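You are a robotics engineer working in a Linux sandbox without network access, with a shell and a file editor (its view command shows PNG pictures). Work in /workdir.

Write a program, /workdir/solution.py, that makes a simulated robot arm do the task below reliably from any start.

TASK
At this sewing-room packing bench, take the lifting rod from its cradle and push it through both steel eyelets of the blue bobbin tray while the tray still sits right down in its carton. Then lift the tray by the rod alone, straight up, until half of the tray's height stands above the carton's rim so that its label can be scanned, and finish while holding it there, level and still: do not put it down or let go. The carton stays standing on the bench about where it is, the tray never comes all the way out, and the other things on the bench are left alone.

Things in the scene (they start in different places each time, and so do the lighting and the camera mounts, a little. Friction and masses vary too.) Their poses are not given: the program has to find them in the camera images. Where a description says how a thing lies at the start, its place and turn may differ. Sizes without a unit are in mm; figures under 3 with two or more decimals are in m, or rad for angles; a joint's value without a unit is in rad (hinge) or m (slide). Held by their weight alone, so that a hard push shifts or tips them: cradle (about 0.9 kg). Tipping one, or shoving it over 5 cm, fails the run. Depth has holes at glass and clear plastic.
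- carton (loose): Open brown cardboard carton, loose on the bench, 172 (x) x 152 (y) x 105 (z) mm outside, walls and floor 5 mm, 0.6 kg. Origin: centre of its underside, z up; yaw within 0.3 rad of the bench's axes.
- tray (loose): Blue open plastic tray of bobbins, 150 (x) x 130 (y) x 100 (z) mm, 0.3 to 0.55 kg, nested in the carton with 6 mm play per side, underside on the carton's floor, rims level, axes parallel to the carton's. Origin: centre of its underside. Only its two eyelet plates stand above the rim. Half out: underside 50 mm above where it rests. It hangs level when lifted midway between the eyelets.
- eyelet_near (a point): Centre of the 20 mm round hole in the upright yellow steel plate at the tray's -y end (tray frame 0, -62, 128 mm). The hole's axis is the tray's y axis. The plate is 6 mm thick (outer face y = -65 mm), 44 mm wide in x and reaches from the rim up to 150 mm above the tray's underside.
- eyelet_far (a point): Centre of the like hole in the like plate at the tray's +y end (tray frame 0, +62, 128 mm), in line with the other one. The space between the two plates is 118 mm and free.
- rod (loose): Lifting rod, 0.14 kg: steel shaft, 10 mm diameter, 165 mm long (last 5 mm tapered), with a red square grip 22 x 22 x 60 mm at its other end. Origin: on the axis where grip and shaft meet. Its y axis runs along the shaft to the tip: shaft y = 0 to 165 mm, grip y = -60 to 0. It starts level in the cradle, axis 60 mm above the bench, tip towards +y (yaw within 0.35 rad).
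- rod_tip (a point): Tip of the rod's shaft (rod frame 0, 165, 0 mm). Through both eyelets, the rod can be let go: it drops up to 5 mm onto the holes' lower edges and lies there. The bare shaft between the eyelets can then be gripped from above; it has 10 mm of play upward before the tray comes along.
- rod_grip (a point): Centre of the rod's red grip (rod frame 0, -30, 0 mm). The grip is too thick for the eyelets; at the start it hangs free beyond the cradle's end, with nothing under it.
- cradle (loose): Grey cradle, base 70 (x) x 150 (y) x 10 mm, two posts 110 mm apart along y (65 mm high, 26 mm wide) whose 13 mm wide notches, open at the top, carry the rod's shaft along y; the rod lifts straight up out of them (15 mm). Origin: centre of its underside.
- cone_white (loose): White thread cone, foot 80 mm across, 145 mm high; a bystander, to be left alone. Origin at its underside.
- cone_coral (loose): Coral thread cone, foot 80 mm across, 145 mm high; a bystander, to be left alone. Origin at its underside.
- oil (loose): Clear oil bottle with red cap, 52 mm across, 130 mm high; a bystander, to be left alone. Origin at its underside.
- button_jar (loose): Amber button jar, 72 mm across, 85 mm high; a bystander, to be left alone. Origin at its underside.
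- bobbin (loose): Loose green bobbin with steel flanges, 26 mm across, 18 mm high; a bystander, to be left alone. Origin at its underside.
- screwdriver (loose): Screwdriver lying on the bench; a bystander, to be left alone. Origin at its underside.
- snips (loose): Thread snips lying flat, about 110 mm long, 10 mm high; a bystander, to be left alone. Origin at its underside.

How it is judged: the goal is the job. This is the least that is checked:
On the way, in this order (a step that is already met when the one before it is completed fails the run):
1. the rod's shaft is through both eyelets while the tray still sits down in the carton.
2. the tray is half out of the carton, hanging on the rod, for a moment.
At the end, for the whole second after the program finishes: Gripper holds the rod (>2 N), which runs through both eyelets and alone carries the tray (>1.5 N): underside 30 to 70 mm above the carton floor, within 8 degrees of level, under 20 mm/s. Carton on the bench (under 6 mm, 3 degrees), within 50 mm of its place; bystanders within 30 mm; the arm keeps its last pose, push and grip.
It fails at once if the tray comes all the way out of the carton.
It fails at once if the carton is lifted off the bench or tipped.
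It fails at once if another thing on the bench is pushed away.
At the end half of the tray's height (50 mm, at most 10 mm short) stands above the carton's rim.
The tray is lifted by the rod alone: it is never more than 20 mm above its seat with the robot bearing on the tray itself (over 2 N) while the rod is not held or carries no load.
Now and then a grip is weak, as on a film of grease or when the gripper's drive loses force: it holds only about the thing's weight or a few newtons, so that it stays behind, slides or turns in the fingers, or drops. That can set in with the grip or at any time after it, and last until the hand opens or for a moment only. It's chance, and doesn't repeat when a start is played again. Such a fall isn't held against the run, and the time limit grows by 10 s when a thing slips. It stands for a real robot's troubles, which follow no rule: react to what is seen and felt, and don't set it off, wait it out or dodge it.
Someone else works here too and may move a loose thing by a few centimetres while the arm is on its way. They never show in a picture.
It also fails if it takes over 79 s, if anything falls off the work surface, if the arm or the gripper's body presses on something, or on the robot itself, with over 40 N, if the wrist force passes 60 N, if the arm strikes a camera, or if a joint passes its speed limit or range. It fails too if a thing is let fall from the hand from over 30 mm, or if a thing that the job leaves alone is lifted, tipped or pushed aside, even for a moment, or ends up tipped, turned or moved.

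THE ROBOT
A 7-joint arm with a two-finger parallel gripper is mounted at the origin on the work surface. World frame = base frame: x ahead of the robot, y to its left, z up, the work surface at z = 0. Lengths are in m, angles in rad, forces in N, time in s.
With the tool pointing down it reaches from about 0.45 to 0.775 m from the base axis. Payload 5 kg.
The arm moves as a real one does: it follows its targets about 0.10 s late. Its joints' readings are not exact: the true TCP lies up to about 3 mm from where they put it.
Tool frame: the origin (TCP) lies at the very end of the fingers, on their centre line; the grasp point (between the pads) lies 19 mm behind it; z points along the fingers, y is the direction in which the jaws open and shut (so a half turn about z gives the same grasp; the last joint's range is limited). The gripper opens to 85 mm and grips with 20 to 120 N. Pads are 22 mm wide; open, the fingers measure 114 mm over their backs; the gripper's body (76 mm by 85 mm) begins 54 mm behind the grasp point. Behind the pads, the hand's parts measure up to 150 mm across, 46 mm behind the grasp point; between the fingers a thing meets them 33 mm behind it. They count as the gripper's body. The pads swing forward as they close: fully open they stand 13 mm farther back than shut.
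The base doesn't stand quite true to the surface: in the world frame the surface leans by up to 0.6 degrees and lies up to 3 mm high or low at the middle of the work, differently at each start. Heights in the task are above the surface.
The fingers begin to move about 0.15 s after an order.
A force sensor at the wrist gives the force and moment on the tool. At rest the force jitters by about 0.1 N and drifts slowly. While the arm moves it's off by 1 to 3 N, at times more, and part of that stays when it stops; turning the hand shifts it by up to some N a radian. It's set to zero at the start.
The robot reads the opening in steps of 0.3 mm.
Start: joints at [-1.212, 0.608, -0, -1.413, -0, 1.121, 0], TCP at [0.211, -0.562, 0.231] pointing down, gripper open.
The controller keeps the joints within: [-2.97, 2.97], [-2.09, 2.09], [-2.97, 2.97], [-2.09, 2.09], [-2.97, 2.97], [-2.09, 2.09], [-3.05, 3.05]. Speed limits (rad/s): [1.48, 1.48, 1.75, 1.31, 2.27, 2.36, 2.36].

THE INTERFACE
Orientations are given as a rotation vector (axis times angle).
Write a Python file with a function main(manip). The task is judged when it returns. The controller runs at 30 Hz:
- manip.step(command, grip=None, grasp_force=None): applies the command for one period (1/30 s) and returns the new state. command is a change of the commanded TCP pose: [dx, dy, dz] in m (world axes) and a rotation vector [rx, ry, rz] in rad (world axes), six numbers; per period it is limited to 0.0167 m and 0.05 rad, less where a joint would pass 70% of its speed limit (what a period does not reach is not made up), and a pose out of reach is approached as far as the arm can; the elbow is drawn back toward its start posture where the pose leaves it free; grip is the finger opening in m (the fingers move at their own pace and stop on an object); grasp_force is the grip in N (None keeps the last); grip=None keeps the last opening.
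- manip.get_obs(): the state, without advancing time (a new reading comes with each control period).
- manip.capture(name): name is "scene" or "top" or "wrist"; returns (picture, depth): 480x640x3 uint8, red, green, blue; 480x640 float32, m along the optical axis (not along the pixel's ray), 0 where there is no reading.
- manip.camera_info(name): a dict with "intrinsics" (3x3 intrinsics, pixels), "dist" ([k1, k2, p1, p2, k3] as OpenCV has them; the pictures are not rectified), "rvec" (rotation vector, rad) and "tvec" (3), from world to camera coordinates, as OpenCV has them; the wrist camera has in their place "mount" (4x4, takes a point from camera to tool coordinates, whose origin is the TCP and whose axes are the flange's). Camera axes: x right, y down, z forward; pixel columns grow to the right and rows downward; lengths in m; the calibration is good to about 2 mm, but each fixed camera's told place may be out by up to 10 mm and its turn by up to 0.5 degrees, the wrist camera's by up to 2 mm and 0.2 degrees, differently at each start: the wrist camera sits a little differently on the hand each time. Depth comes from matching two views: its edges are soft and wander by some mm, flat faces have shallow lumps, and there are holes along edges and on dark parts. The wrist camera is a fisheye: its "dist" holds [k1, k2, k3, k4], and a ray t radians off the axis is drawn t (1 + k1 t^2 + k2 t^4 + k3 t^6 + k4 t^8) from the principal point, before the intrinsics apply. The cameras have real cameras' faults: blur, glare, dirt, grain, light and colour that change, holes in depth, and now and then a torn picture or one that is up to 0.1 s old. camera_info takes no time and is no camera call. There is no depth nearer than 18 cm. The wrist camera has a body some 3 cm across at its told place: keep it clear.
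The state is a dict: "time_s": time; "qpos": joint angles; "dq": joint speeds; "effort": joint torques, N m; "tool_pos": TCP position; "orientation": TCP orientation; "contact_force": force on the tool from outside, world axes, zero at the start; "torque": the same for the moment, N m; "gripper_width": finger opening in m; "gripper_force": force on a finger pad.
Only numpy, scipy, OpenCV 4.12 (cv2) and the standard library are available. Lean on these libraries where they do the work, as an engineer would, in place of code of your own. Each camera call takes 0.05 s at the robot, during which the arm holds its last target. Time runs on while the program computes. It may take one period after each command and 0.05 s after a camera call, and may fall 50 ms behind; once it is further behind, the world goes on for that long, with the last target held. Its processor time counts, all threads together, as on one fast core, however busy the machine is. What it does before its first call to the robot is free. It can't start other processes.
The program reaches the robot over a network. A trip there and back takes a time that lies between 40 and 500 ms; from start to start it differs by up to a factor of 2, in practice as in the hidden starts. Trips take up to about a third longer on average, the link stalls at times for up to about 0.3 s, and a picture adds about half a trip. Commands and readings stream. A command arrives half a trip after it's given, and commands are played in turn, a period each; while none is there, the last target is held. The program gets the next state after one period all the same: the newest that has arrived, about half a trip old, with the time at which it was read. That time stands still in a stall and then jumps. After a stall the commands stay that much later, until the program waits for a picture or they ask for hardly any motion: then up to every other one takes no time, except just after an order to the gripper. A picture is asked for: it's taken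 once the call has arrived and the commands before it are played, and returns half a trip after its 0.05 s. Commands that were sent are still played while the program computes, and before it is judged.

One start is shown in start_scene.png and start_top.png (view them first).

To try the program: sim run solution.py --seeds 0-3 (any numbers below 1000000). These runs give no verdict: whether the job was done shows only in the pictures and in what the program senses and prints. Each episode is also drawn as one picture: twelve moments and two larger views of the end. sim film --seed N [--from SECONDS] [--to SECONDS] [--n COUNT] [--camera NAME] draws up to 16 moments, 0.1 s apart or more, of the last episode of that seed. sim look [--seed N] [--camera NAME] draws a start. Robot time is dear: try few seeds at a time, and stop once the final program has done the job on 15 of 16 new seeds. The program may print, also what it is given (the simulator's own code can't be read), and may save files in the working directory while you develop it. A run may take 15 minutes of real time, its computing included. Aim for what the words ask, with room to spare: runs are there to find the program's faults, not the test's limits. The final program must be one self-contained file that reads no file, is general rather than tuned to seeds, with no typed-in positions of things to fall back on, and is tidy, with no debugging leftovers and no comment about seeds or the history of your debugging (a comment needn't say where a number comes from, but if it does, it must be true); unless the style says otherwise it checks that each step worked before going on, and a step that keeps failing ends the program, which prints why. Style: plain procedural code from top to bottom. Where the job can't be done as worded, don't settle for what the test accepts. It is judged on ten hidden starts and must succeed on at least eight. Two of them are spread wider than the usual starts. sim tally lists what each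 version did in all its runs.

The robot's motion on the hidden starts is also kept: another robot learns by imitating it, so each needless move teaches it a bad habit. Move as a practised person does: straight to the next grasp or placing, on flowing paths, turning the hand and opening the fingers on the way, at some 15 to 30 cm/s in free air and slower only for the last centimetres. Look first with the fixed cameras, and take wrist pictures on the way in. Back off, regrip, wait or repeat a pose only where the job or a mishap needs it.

View /workdir/start_scene.png

View /workdir/start_top.png

```bash
cd /workdir; ls -la; sim --help; sim run --help; sim look --help; sim film --help; nproc; python3 -c "import cv2,scipy,numpy;print(cv2.__version__,scipy.__version__,numpy.__version__)"; python3 -c "import matplotlib"
```

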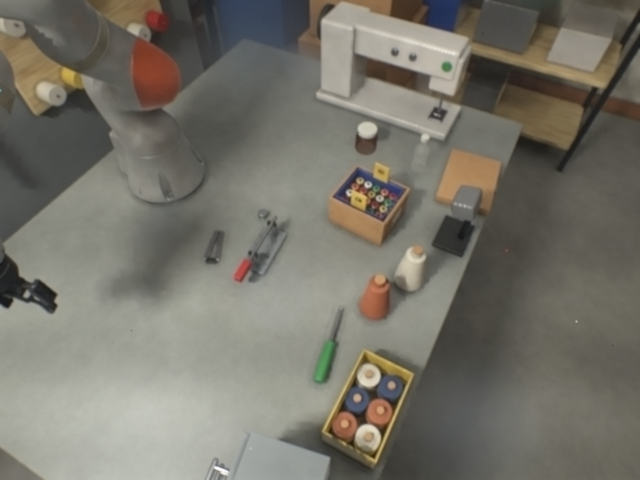

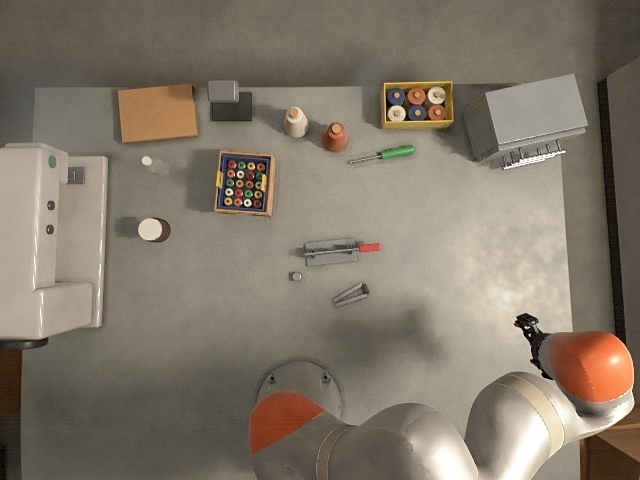

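```text
total 748
drwxr-xr-x  3 agent agent   4096 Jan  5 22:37 .
drwxr-xr-x 23 root  root    4096 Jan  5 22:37 ..
drwxr-xr-x  2 agent agent   4096 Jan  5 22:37 pics
-rw-r--r--  1 agent agent 323260 Jan  1  1970 start_scene.png
-rw-r--r--  1 agent agent 427882 Jan  1  1970 start_top.png
usage: sim [-h] {run,look,film,tally} ...

positional arguments:
  {run,look,film,tally}

options:
  -h, --help            show this help message and exit
usage: sim run [-h] [--seeds SEEDS] [--film] program

positional arguments:
  program

options:
  -h, --help     show this help message and exit
  --seeds SEEDS
  --film
usage: sim look [-h] [--seed SEED] [--camera CAMERA]

options:
  -h, --help       show this help message and exit
  --seed SEED
  --camera CAMERA
usage: sim film [-h] [--seed SEED] [--from START] [--to STOP] [--n N]
                [--camera CAMERA]

options:
  -h, --help       show this help message and exit
  --seed SEED
  --from START
  --to STOP
  --n N
  --camera CAMERA
4
4.12.0 1.16.1 2.3.5
Traceback (most recent call last):
  File "<string>", line 1, in <module>
    import matplotlib
ModuleNotFoundError: No module named 'matplotlib'
```

```bash
cd /workdir; mkdir -p d; cat > probe.py <<'E'
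import numpy as np, pickle, time
def main(m):
    np.set_printoptions(precision=4,suppress=True)
    o=m.get_obs(); print(o)
    D={'o':o}
    for n in ['top','scene','wrist']:
        D[n]=(m.capture(n),m.camera_info(n)); print(n,m.camera_info(n), m.get_obs()['time_s'])
    pickle.dump(D,open('d/p_%d.pkl'%(time.time()*10%1e7),'wb'))
E
sim run probe.py --seeds 0-2; ls d pics; for s in 3 4 5 6; do sim look --seed $s --camera top; done; sim tally
```

```text
seed 0: ran (2.23 s)
  peaks (forces smoothed over 0.04 s; joint_speed as a share of its limit): {'wrist_N': 0.05, 'joint_speed': 0.0}
  printed:
    {'time_s': 0.0, 'qpos': array([-1.212 ,  0.6078,  0.0001, -1.4132, -0.    ,  1.1205,  0.0001]), 'dq': array([-0.001 , -0.0009, -0.001 , -0.0005,  0.0008,  0.0016,  0.0001]), 'effort': array([ -0.1068, -57.9092,  -0.4538,  23.9541,  -0.6419,  -0.0166,
             0.013 ]), 'tool_pos': array([ 0.2107, -0.5618,  0.2313]), 'orientation': array([ 2.5821, -1.7894,  0.0001]), 'contact_force': array([0., 0., 0.]), 'torque': array([-0.0035, -0.0023, -0.0053]), 'gripper_force': 0.0, 'gripper_width': 0.085284}
    top {'intrinsics': array([[492.4,   0. , 318.6],
           [  0. , 492.4, 200.5],
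           [  0. ,   0. ,   1. ]]), 'dist': array([ 0.16, -0.22,  0.  ,  0.  ,  0.  ]), 'rvec': array([ 2.1425, -2.1651,  0.1329]), 'tvec': array([-0.0648,  0.6058,  1.4183])} 0.2083
    scene {'intrinsics': array([[439.7733,   0.    , 319.5   ],
           [  0.    , 439.7733, 239.5   ],
           [  0.    ,   0.    ,   1.    ]]), 'dist': array([-0.05,  0.06,  0.  ,  0.  ,  0.  ]), 'rvec': array([ 2.4675,  0.6386, -0.1965]), 'tvec': array([-0.4806, -0.2139,  1.4117])} 0.55
    wrist {'intrinsics': array([[419.3,   0. , 319.5],
           [  0. , 419. , 239.5],
           [  0. ,   0. ,   1. ]]), 'dist': array([-0.012,  0.   ,  0.   ,  0.   ]), 'mount': array([[-0.0001, -0.9564, -0.2921,  0.0745],
           [ 1.    , -0.    , -0.0003,  0.0245],
           [ 0.0003, -0.2921,  0.9564, -0.1438],
           [ 0.    ,  0.    ,  0.    ,  1.    ]])} 0.8333
seed 1: ran (2.06 s)
  peaks (forces smoothed over 0.04 s; joint_speed as a share of its limit): {'wrist_N': 0.04, 'joint_speed': 0.0}
  printed:
    {'time_s': 0.0, 'qpos': array([-1.212 ,  0.6078,  0.    , -1.4132,  0.    ,  1.1206, -0.    ]), 'dq': array([-0.0009,  0.0001,  0.0011,  0.0008,  0.0009,  0.0004,  0.0003]), 'effort': array([  0.4641, -57.9942,  -0.1774,  23.9284,  -0.604 ,  -0.0033,
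             0.0128]), 'tool_pos': array([ 0.2107, -0.5618,  0.2313]), 'orientation': array([-2.5822,  1.7894,  0.0001]), 'contact_force': array([0., 0., 0.]), 'torque': array([ 0.0052, -0.0119,  0.0035]), 'gripper_force': 0.0, 'gripper_width': 0.085284}
    top {'intrinsics': array([[492.4,   0. , 318.6],
           [  0. , 492.4, 200.5],
           [  0. ,   0. ,   1. ]]), 'dist': array([ 0.16, -0.22,  0.  ,  0.  ,  0.  ]), 'rvec': array([ 2.1316, -2.1754,  0.1315]), 'tvec': array([-0.0373,  0.5973,  1.4363])} 0.175
    scene {'intrinsics': array([[439.7733,   0.    , 319.5   ],
           [  0.    , 439.7733, 239.5   ],
           [  0.    ,   0.    ,   1.    ]]), 'dist': array([-0.05,  0.06,  0.  ,  0.  ,  0.  ]), 'rvec': array([ 2.4377,  0.6174, -0.2046]), 'tvec': array([-0.4922, -0.2019,  1.3917])} 0.4333
    wrist {'intrinsics': array([[419.3,   0. , 319.5],
           [  0. , 419. , 239.5],
           [  0. ,   0. ,   1. ]]), 'dist': array([-0.012,  0.   ,  0.   ,  0.   ]), 'mount': array([[-0.0001, -0.9564, -0.2921,  0.0745],
           [ 1.    , -0.    , -0.0003,  0.0245],
           [ 0.0003, -0.2921,  0.9564, -0.1438],
           [ 0.    ,  0.    ,  0.    ,  1.    ]])} 0.6917
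seed 2: ran (1.84 s)
  peaks (forces smoothed over 0.04 s; joint_speed as a share of its limit): {'wrist_N': 0.03, 'joint_speed': 0.0}
  printed:
    {'time_s': 0.0, 'qpos': array([-1.212 ,  0.6078,  0.    , -1.4132, -0.    ,  1.1206,  0.    ]), 'dq': array([ 0.0009,  0.0003,  0.0004, -0.0008,  0.0007,  0.0006,  0.    ]), 'effort': array([ -0.2402, -57.8843,  -0.5316,  23.9632,  -0.6437,  -0.0177,
            -0.0022]), 'tool_pos': array([ 0.2107, -0.5618,  0.2313]), 'orientation': array([-2.5822,  1.7893,  0.0001]), 'contact_force': array([0., 0., 0.]), 'torque': array([ 0.0013,  0.0068, -0.0037]), 'gripper_force': 0.0, 'gripper_width': 0.085284}
    top {'intrinsics': array([[492.4,   0. , 318.6],
           [  0. , 492.4, 200.5],
           [  0. ,   0. ,   1. ]]), 'dist': array([ 0.16, -0.22,  0.  ,  0.  ,  0.  ]), 'rvec': array([ 2.1734, -2.1414,  0.1609]), 'tvec': array([-0.0783,  0.6087,  1.4376])} 0.1333
    scene {'intrinsics': array([[439.7733,   0.    , 319.5   ],
           [  0.    , 439.7733, 239.5   ],
           [  0.    ,   0.    ,   1.    ]]), 'dist': array([-0.05,  0.06,  0.  ,  0.  ,  0.  ]), 'rvec': array([ 2.4742,  0.6402, -0.2074]), 'tvec': array([-0.4866, -0.2329,  1.3975])} 0.3167
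    wrist {'intrinsics': array([[419.3,   0. , 319.5],
           [  0. , 419. , 239.5],
           [  0. ,   0. ,   1. ]]), 'dist': array([-0.012,  0.   ,  0.   ,  0.   ]), 'mount': array([[-0.0001, -0.9564, -0.2921,  0.0745],
           [ 1.    , -0.    , -0.0003,  0.0245],
           [ 0.0003, -0.2921,  0.9564, -0.1438],
           [ 0.    ,  0.    ,  0.    ,  1.    ]])} 0.5
3 run
d:
p_1887212.pkl
p_1887213.pkl

pics:
picture: /workdir/pics/look_1.png
picture: /workdir/pics/look_2.png
picture: /workdir/pics/look_3.png
picture: /workdir/pics/look_4.png
version 1, probe.py: 3 runs, on seeds 0-2; peak wrist force 0 N, highest fall 0 mm, largest shift of a thing to be left alone 0 mm
The program as it stands hasn't run.
```

```bash
cd /workdir; for s in 7 8 9 10 11 12 13 14; do sim look --seed $s --camera top; done; python3 -c "
import cv2,numpy as np,pickle
im=[cv2.imread('pics/look_%d.png'%i) for i in range(1,13)]
print(im[0].shape)
im=[i[40:400,80:560] for i in im]
cv2.imwrite('a.png',np.vstack([np.hstack(im[i:i+4]) for i in (0,4,8)]))
D=pickle.load(open('d/p_1887213.pkl','rb'))
r=[]
for n in ['top','scene','wrist']:
    a,d=D[n][0]
    lo,hi=(0.1,0.6) if n=='wrist' else (1.0,1.7)
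    r.append(np.vstack([a[...,::-1],cv2.applyColorMap(np.uint8(np.clip((d-lo)/(hi-lo),0,1)*255),cv2.COLORMAP_TURBO)]))
cv2.imwrite('b.png',np.hstack(r))
"
```

View /workdir/a.png

View /workdir/b.png

```text
picture: /workdir/pics/look_5.png
picture: /workdir/pics/look_6.png
picture: /workdir/pics/look_7.png
picture: /workdir/pics/look_8.png
picture: /workdir/pics/look_9.png
picture: /workdir/pics/look_10.png
picture: /workdir/pics/look_11.png
picture: /workdir/pics/look_12.png
(480, 640, 3)
```

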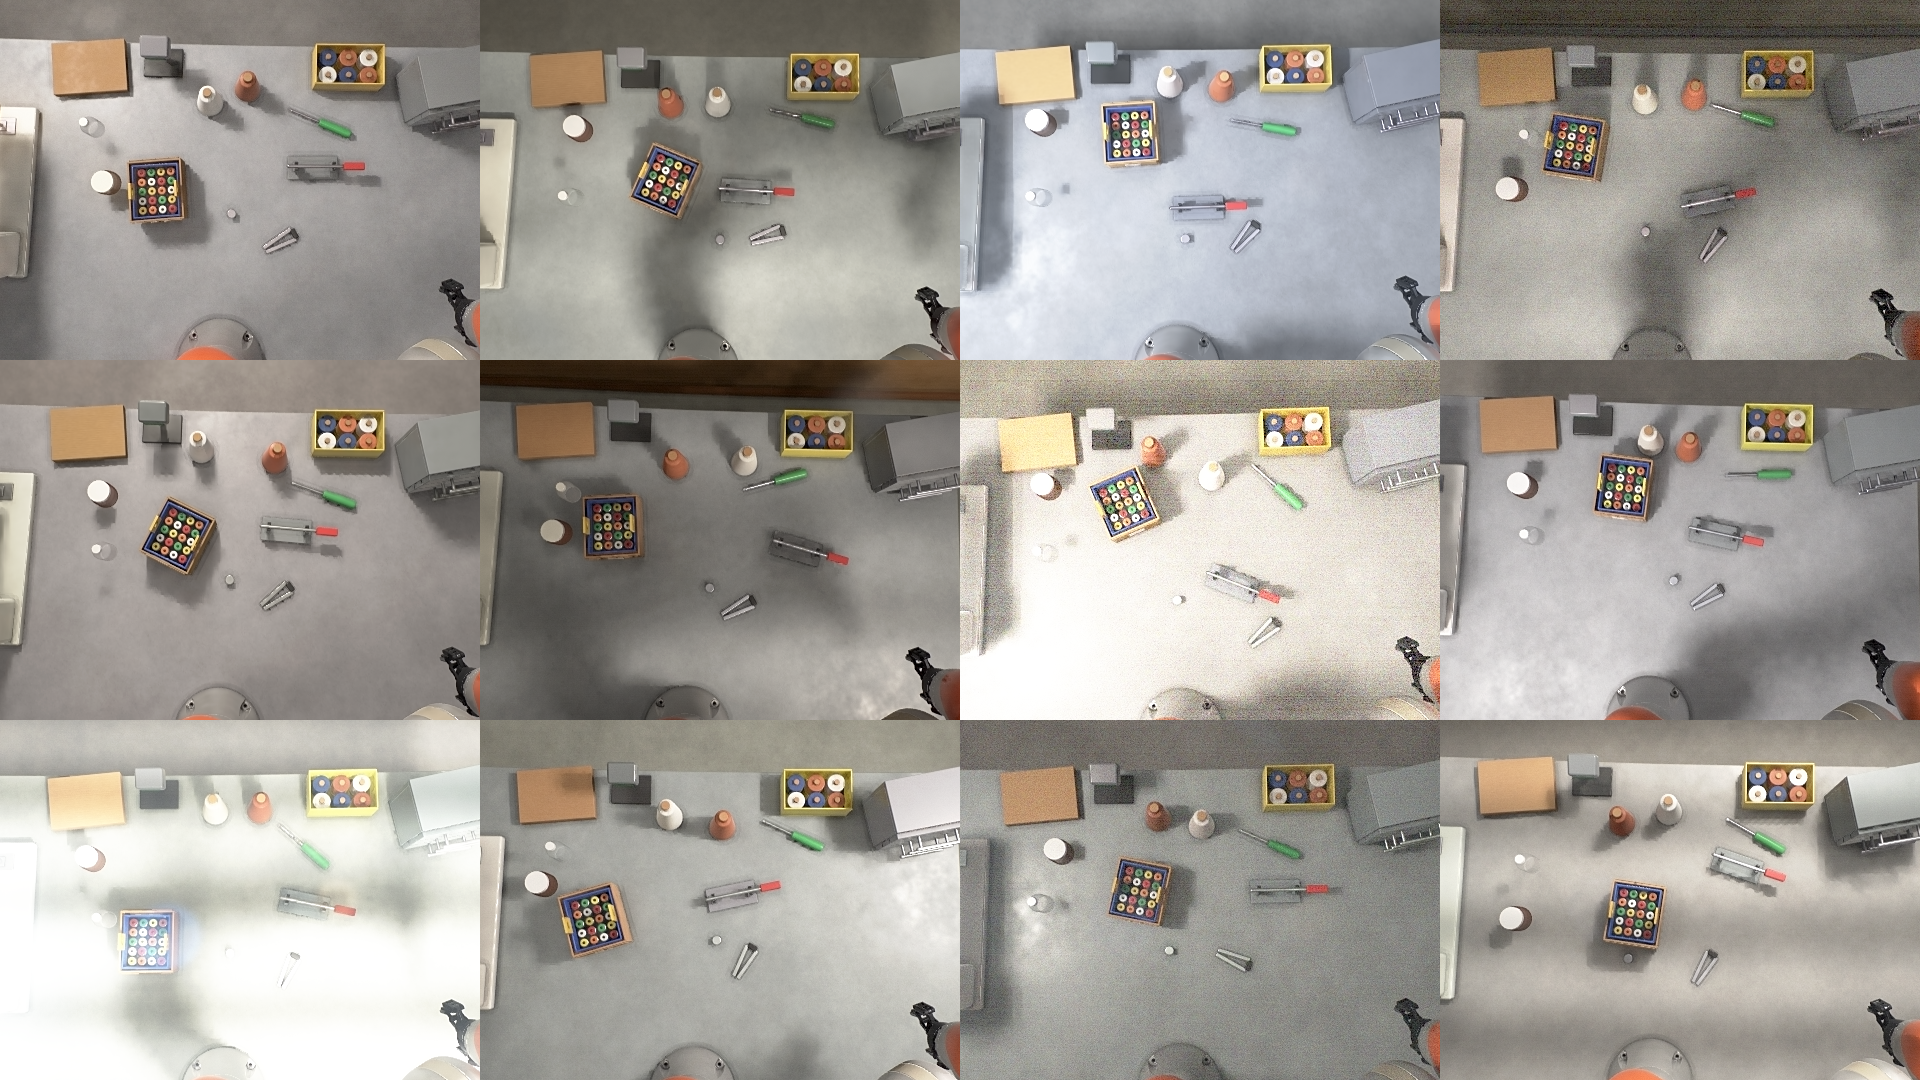

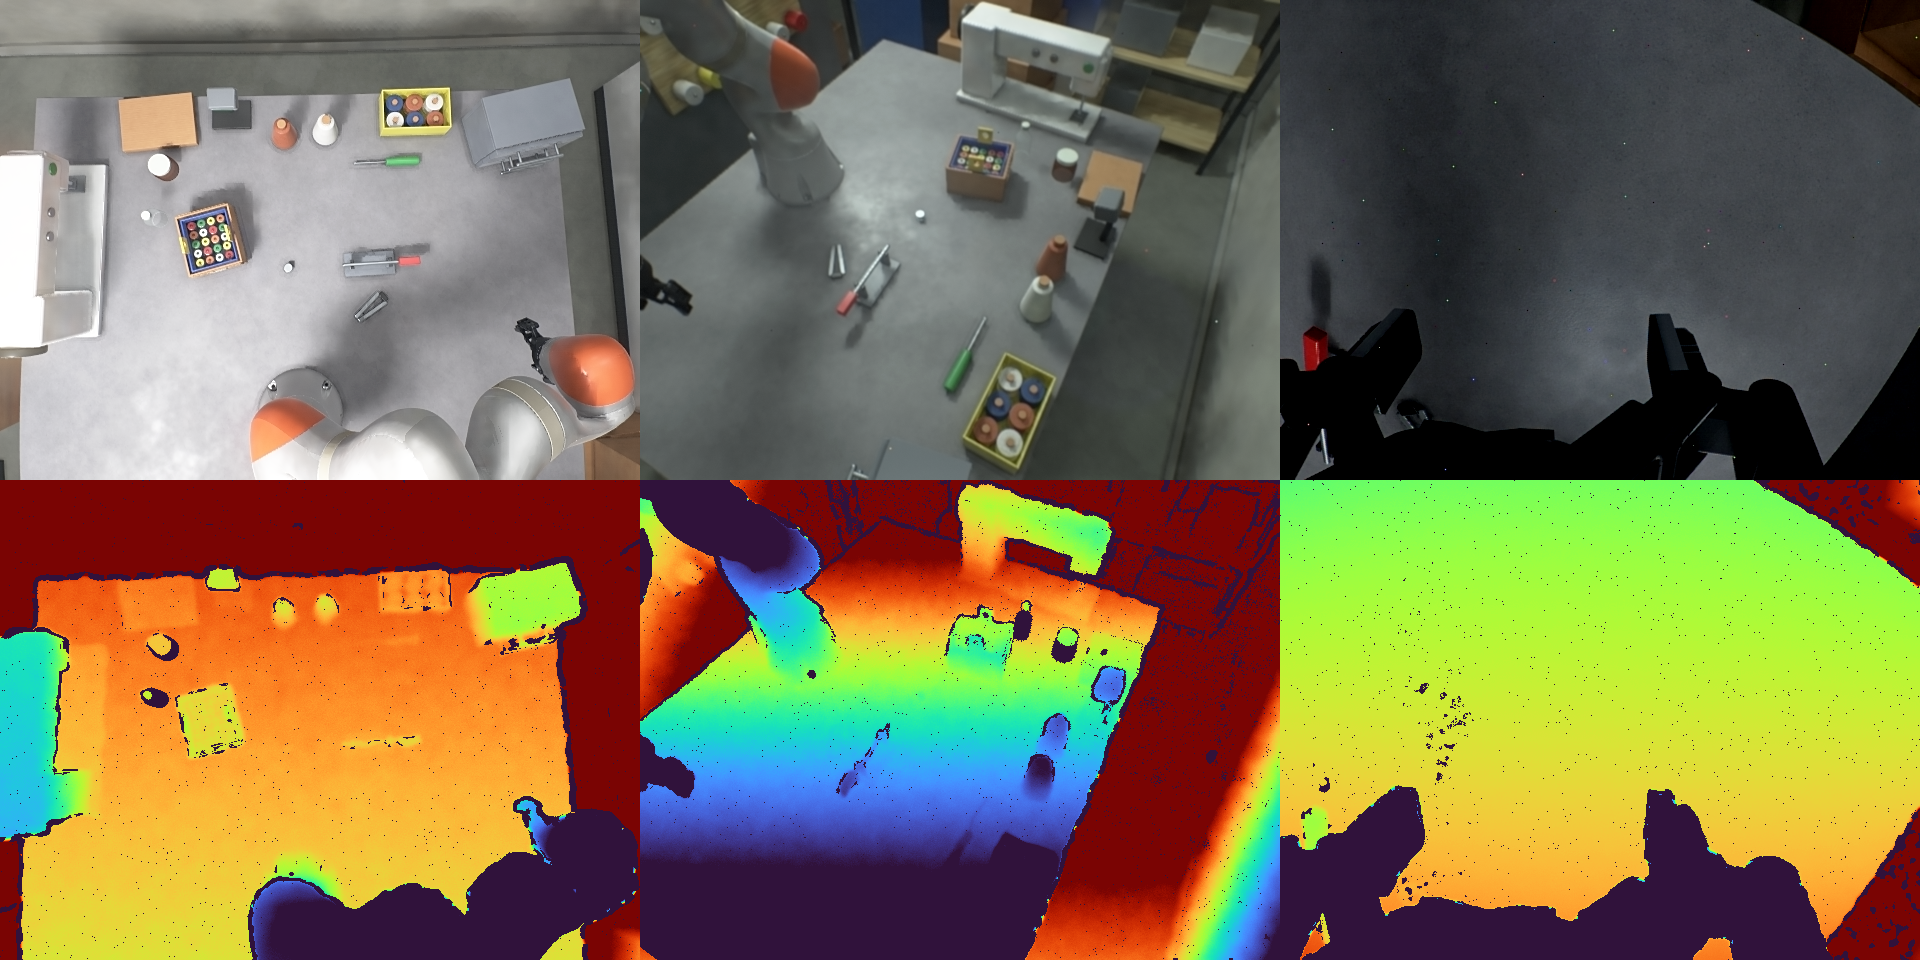

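```bash
cd /workdir; cat > probe.py <<'E'
import numpy as np, pickle, time, cv2
from scipy.spatial.transform import Rotation as Ro
def cloud(dep,info):
    v,u=np.mgrid[:480,:640]
    n=cv2.undistortPoints(np.float32(np.dstack([u,v])).reshape(-1,1,2),info['intrinsics'],info['dist']).reshape(480,640,2)
    P=np.dstack([n,np.ones((480,640))])*dep[...,None]
    return (P-info['tvec'])@cv2.Rodrigues(info['rvec'])[0]
def coarse(im,dep,info):
    P=cloud(dep,info); im=cv2.GaussianBlur(np.float32(im),(0,0),1)
    ws=(dep>0)&(P[...,0]>.3)&(P[...,0]<.8)&(abs(P[...,1])<.45)
    m=ws&(P[...,2]>.07)&(P[...,2]<.17)
    m=cv2.morphologyEx(cv2.morphologyEx(np.uint8(m),cv2.MORPH_CLOSE,np.ones((3,3))),cv2.MORPH_OPEN,cv2.getStructuringElement(2,(35,35)))>0
    tray=P[m&ws].mean(0)
    red=(im[...,0]-im[...,1]-2*abs(im[...,1]-im[...,2]))/(im[...,0]+20)*(ws&(P[...,2]<.09)&(P[...,1]<0)&(P[...,0]<.72))
    s=cv2.GaussianBlur(red,(0,0),4); v,u=np.unravel_index(s.argmax(),s.shape)
    w=np.s_[v-14:v+15,u-14:u+15]; return np.median(P[w][red[w]>.5*red[w].max()],0),tray
def main(m):
    o=m.get_obs(); D=[]; L=[]
    cur=[o['tool_pos'].copy(),Ro.from_rotvec(o['orientation'])]
    def cap(n,tag):
        a,d=m.capture(n); o=m.get_obs(); D.append(dict(n=n,tag=tag,im=a,dep=d,info=m.camera_info(n),o=o)); return a,d,m.camera_info(n)
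    def go(p,yaw):
        R=Ro.from_euler('z',yaw)*Ro.from_euler('x',np.pi); dp=np.array(p)-cur[0]; dr=(R*cur[1].inv()).as_rotvec()
        n=int(30*max(np.linalg.norm(dp)/.2,np.linalg.norm(dr)/.9,.5)); s=np.diff(.5-.5*np.cos(np.linspace(0,np.pi,n+1)))
        for k in s: L.append(m.step(np.r_[dp*k,dr*k]))
        for k in range(6): L.append(m.step(np.zeros(6)))
        cur[:]=np.array(p),R
    g,t=coarse(*cap('top','start')); cap('scene','start'); print(g,t)
    for tag,p in [('rod_hi',[g[0],g[1],.2]),('rod_lo',[g[0],g[1],.13]),('mid',[t[0],t[1]-.27,.2]),('tray_a',[t[0],t[1]-.1,.22]),('tray_b',[t[0],t[1],.19])]:
        go(p,np.pi/2); cap('wrist',tag); print(tag,(m.get_obs()['tool_pos']-p).round(4),m.get_obs()['qpos'].round(2),m.get_obs()['time_s'])
        if tag=='mid': cap('top',tag); cap('scene',tag)
    pickle.dump((D,L),open('d/q_%d.pkl'%(abs(g[0])*1e5),'wb'))
E
sim run probe.py --seeds 8-11; python3 -c "
import cv2,numpy as np,pickle,glob
r=[]
for f in sorted(glob.glob('d/q_*')):
    D,L=pickle.load(open(f,'rb')); print(f,[(-cv2.Rodrigues(d['info']['rvec'])[0].T@d['info']['tvec']).round(2) for d in D[:2]])
    r.append(np.hstack([D[i]['im'][...,::-1] for i in (3,5,7,8)]))
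cv2.imwrite('a.png',cv2.resize(np.vstack(r),None,fx=.75,fy=.75,interpolation=cv2.INTER_AREA))
"
```

View /workdir/a.png

```text
seed 8: ran (11.62 s, 0.07 s of it while the program computed)
  peaks (forces smoothed over 0.04 s; joint_speed as a share of its limit): {'wrist_N': 3.4, 'joint_speed': 0.44}
  printed:
    [ 0.49856132 -0.42591157  0.06048547] [0.58000465 0.23069371 0.08427793]
    rod_hi [0. 0. 0.] [-0.9   0.79  0.34 -1.23 -0.26  1.17 -2.12] 4.1583
    rod_lo [0. 0. 0.] [-0.85  0.86  0.24 -1.27 -0.21  1.03 -2.15] 5.1417
    mid [ 0.  0. -0.] [-0.17  0.61  0.15 -1.51 -0.1   1.03 -1.57] 7.575
    tray_a [ 0. -0. -0.] [ 0.14  0.61  0.12 -1.44 -0.08  1.09 -1.29] 9.3167
    tray_b [-0.  0. -0.] [ 0.31  0.71  0.1  -1.36 -0.08  1.08 -1.14] 10.2667
seed 9: ran (10.58 s, 0.07 s of it while the program computed)
  peaks (forces smoothed over 0.04 s; joint_speed as a share of its limit): {'wrist_N': 3.44, 'joint_speed': 0.56}
  printed:
    [ 0.38634636 -0.25848871  0.06187588] [0.64303566 0.15836834 0.07923478]
    rod_hi [-0. -0. -0.] [-0.93  0.4   0.42 -1.88 -0.21  0.91 -1.98] 3.9
    rod_lo [-0.0001  0.     -0.    ] [-0.84  0.52  0.31 -1.92 -0.23  0.74 -1.97] 4.7917
    mid [-0.0001  0.     -0.    ] [-0.28  0.76  0.19 -1.24 -0.15  1.15 -1.65] 6.7083
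    tray_a [-0.  0. -0.] [ 0.01  0.73  0.14 -1.25 -0.1   1.17 -1.42] 8.325
    tray_b [-0.0001  0.     -0.    ] [ 0.18  0.79  0.11 -1.21 -0.09  1.14 -1.28] 9.2417
seed 10: ran (11.19 s, 0.05 s of it while the program computed)
  peaks (forces smoothed over 0.04 s; joint_speed as a share of its limit): {'wrist_N': 3.22, 'joint_speed': 0.4}
  printed:
    [ 0.52218704 -0.29123638  0.05298904] [0.64040603 0.1024678  0.08075534]
    rod_hi [0. 0. 0.] [-0.75  0.67  0.37 -1.45 -0.26  1.07 -1.9 ] 4.2167
    rod_lo [-0.  0. -0.] [-0.68  0.75  0.27 -1.49 -0.22  0.93 -1.92] 5.425
    mid [-0. -0.  0.] [-0.36  0.79  0.19 -1.2  -0.15  1.17 -1.74] 6.925
    tray_a [-0. -0.  0.] [-0.08  0.71  0.14 -1.27 -0.1   1.16 -1.5 ] 8.7833
    tray_b [-0.  0.  0.] [ 0.09  0.76  0.11 -1.27 -0.09  1.12 -1.36] 9.8167
seed 11: stopped at 4.95 s: the program stopped with an error, or used up its computing time (4.95 s, 0.05 s of it while the program computed)
  peaks (forces smoothed over 0.04 s; joint_speed as a share of its limit): {'wrist_N': 2.11, 'joint_speed': 0.43}
  printed:
    /workdir/probe.py:13: RuntimeWarning: Mean of empty slice.
      tray=P[m&ws].mean(0)
    numpy/_core/_methods.py:136: RuntimeWarning: invalid value encountered in divide
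      ret = um.true_divide(
    Traceback (most recent call last):
      File "/workdir/probe.py", line 30, in main
        go(p,np.pi/2); cap('wrist',tag); print(tag,(m.get_obs()['tool_pos']-p).round(4),m.get_obs()['qpos'].round(2),m.get_obs()['time_s'])
        ~~^^^^^^^^^^^
      File "/workdir/probe.py", line 24, in go
        n=int(30*max(np.linalg.norm(dp)/.2,np.linalg.norm(dr)/.9,.5)); s=np.diff(.5-.5*np.cos(np.linspace(0,np.pi,n+1)))
    ValueError: cannot convert float NaN to integer
    [ 0.49726316 -0.37257119  0.06198705] [nan nan nan]
    rod_hi [0.0001 0.     0.    ] [-0.86  0.71  0.35 -1.36 -0.25  1.11 -2.05] 3.9833
    rod_lo [ 0.     -0.0001  0.0001] [-0.8   0.79  0.25 -1.41 -0.22  0.97 -2.07] 4.9
seed 8 drawn, picture: /workdir/pics/film_7_8.png
seed 9 drawn, picture: /workdir/pics/film_7_9.png
seed 10 drawn, picture: /workdir/pics/film_7_10.png
seed 11 drawn, picture: /workdir/pics/film_7_11.png
4 run
d/q_38634.pkl [array([ 0.42, -0.05,  1.51]), array([ 0.9 , -0.61,  1.01])]
d/q_49856.pkl [array([ 0.44, -0.05,  1.5 ]), array([ 0.93, -0.62,  1.  ])]
d/q_52218.pkl [array([ 0.45, -0.07,  1.51]), array([ 0.9 , -0.61,  1.02])]
```

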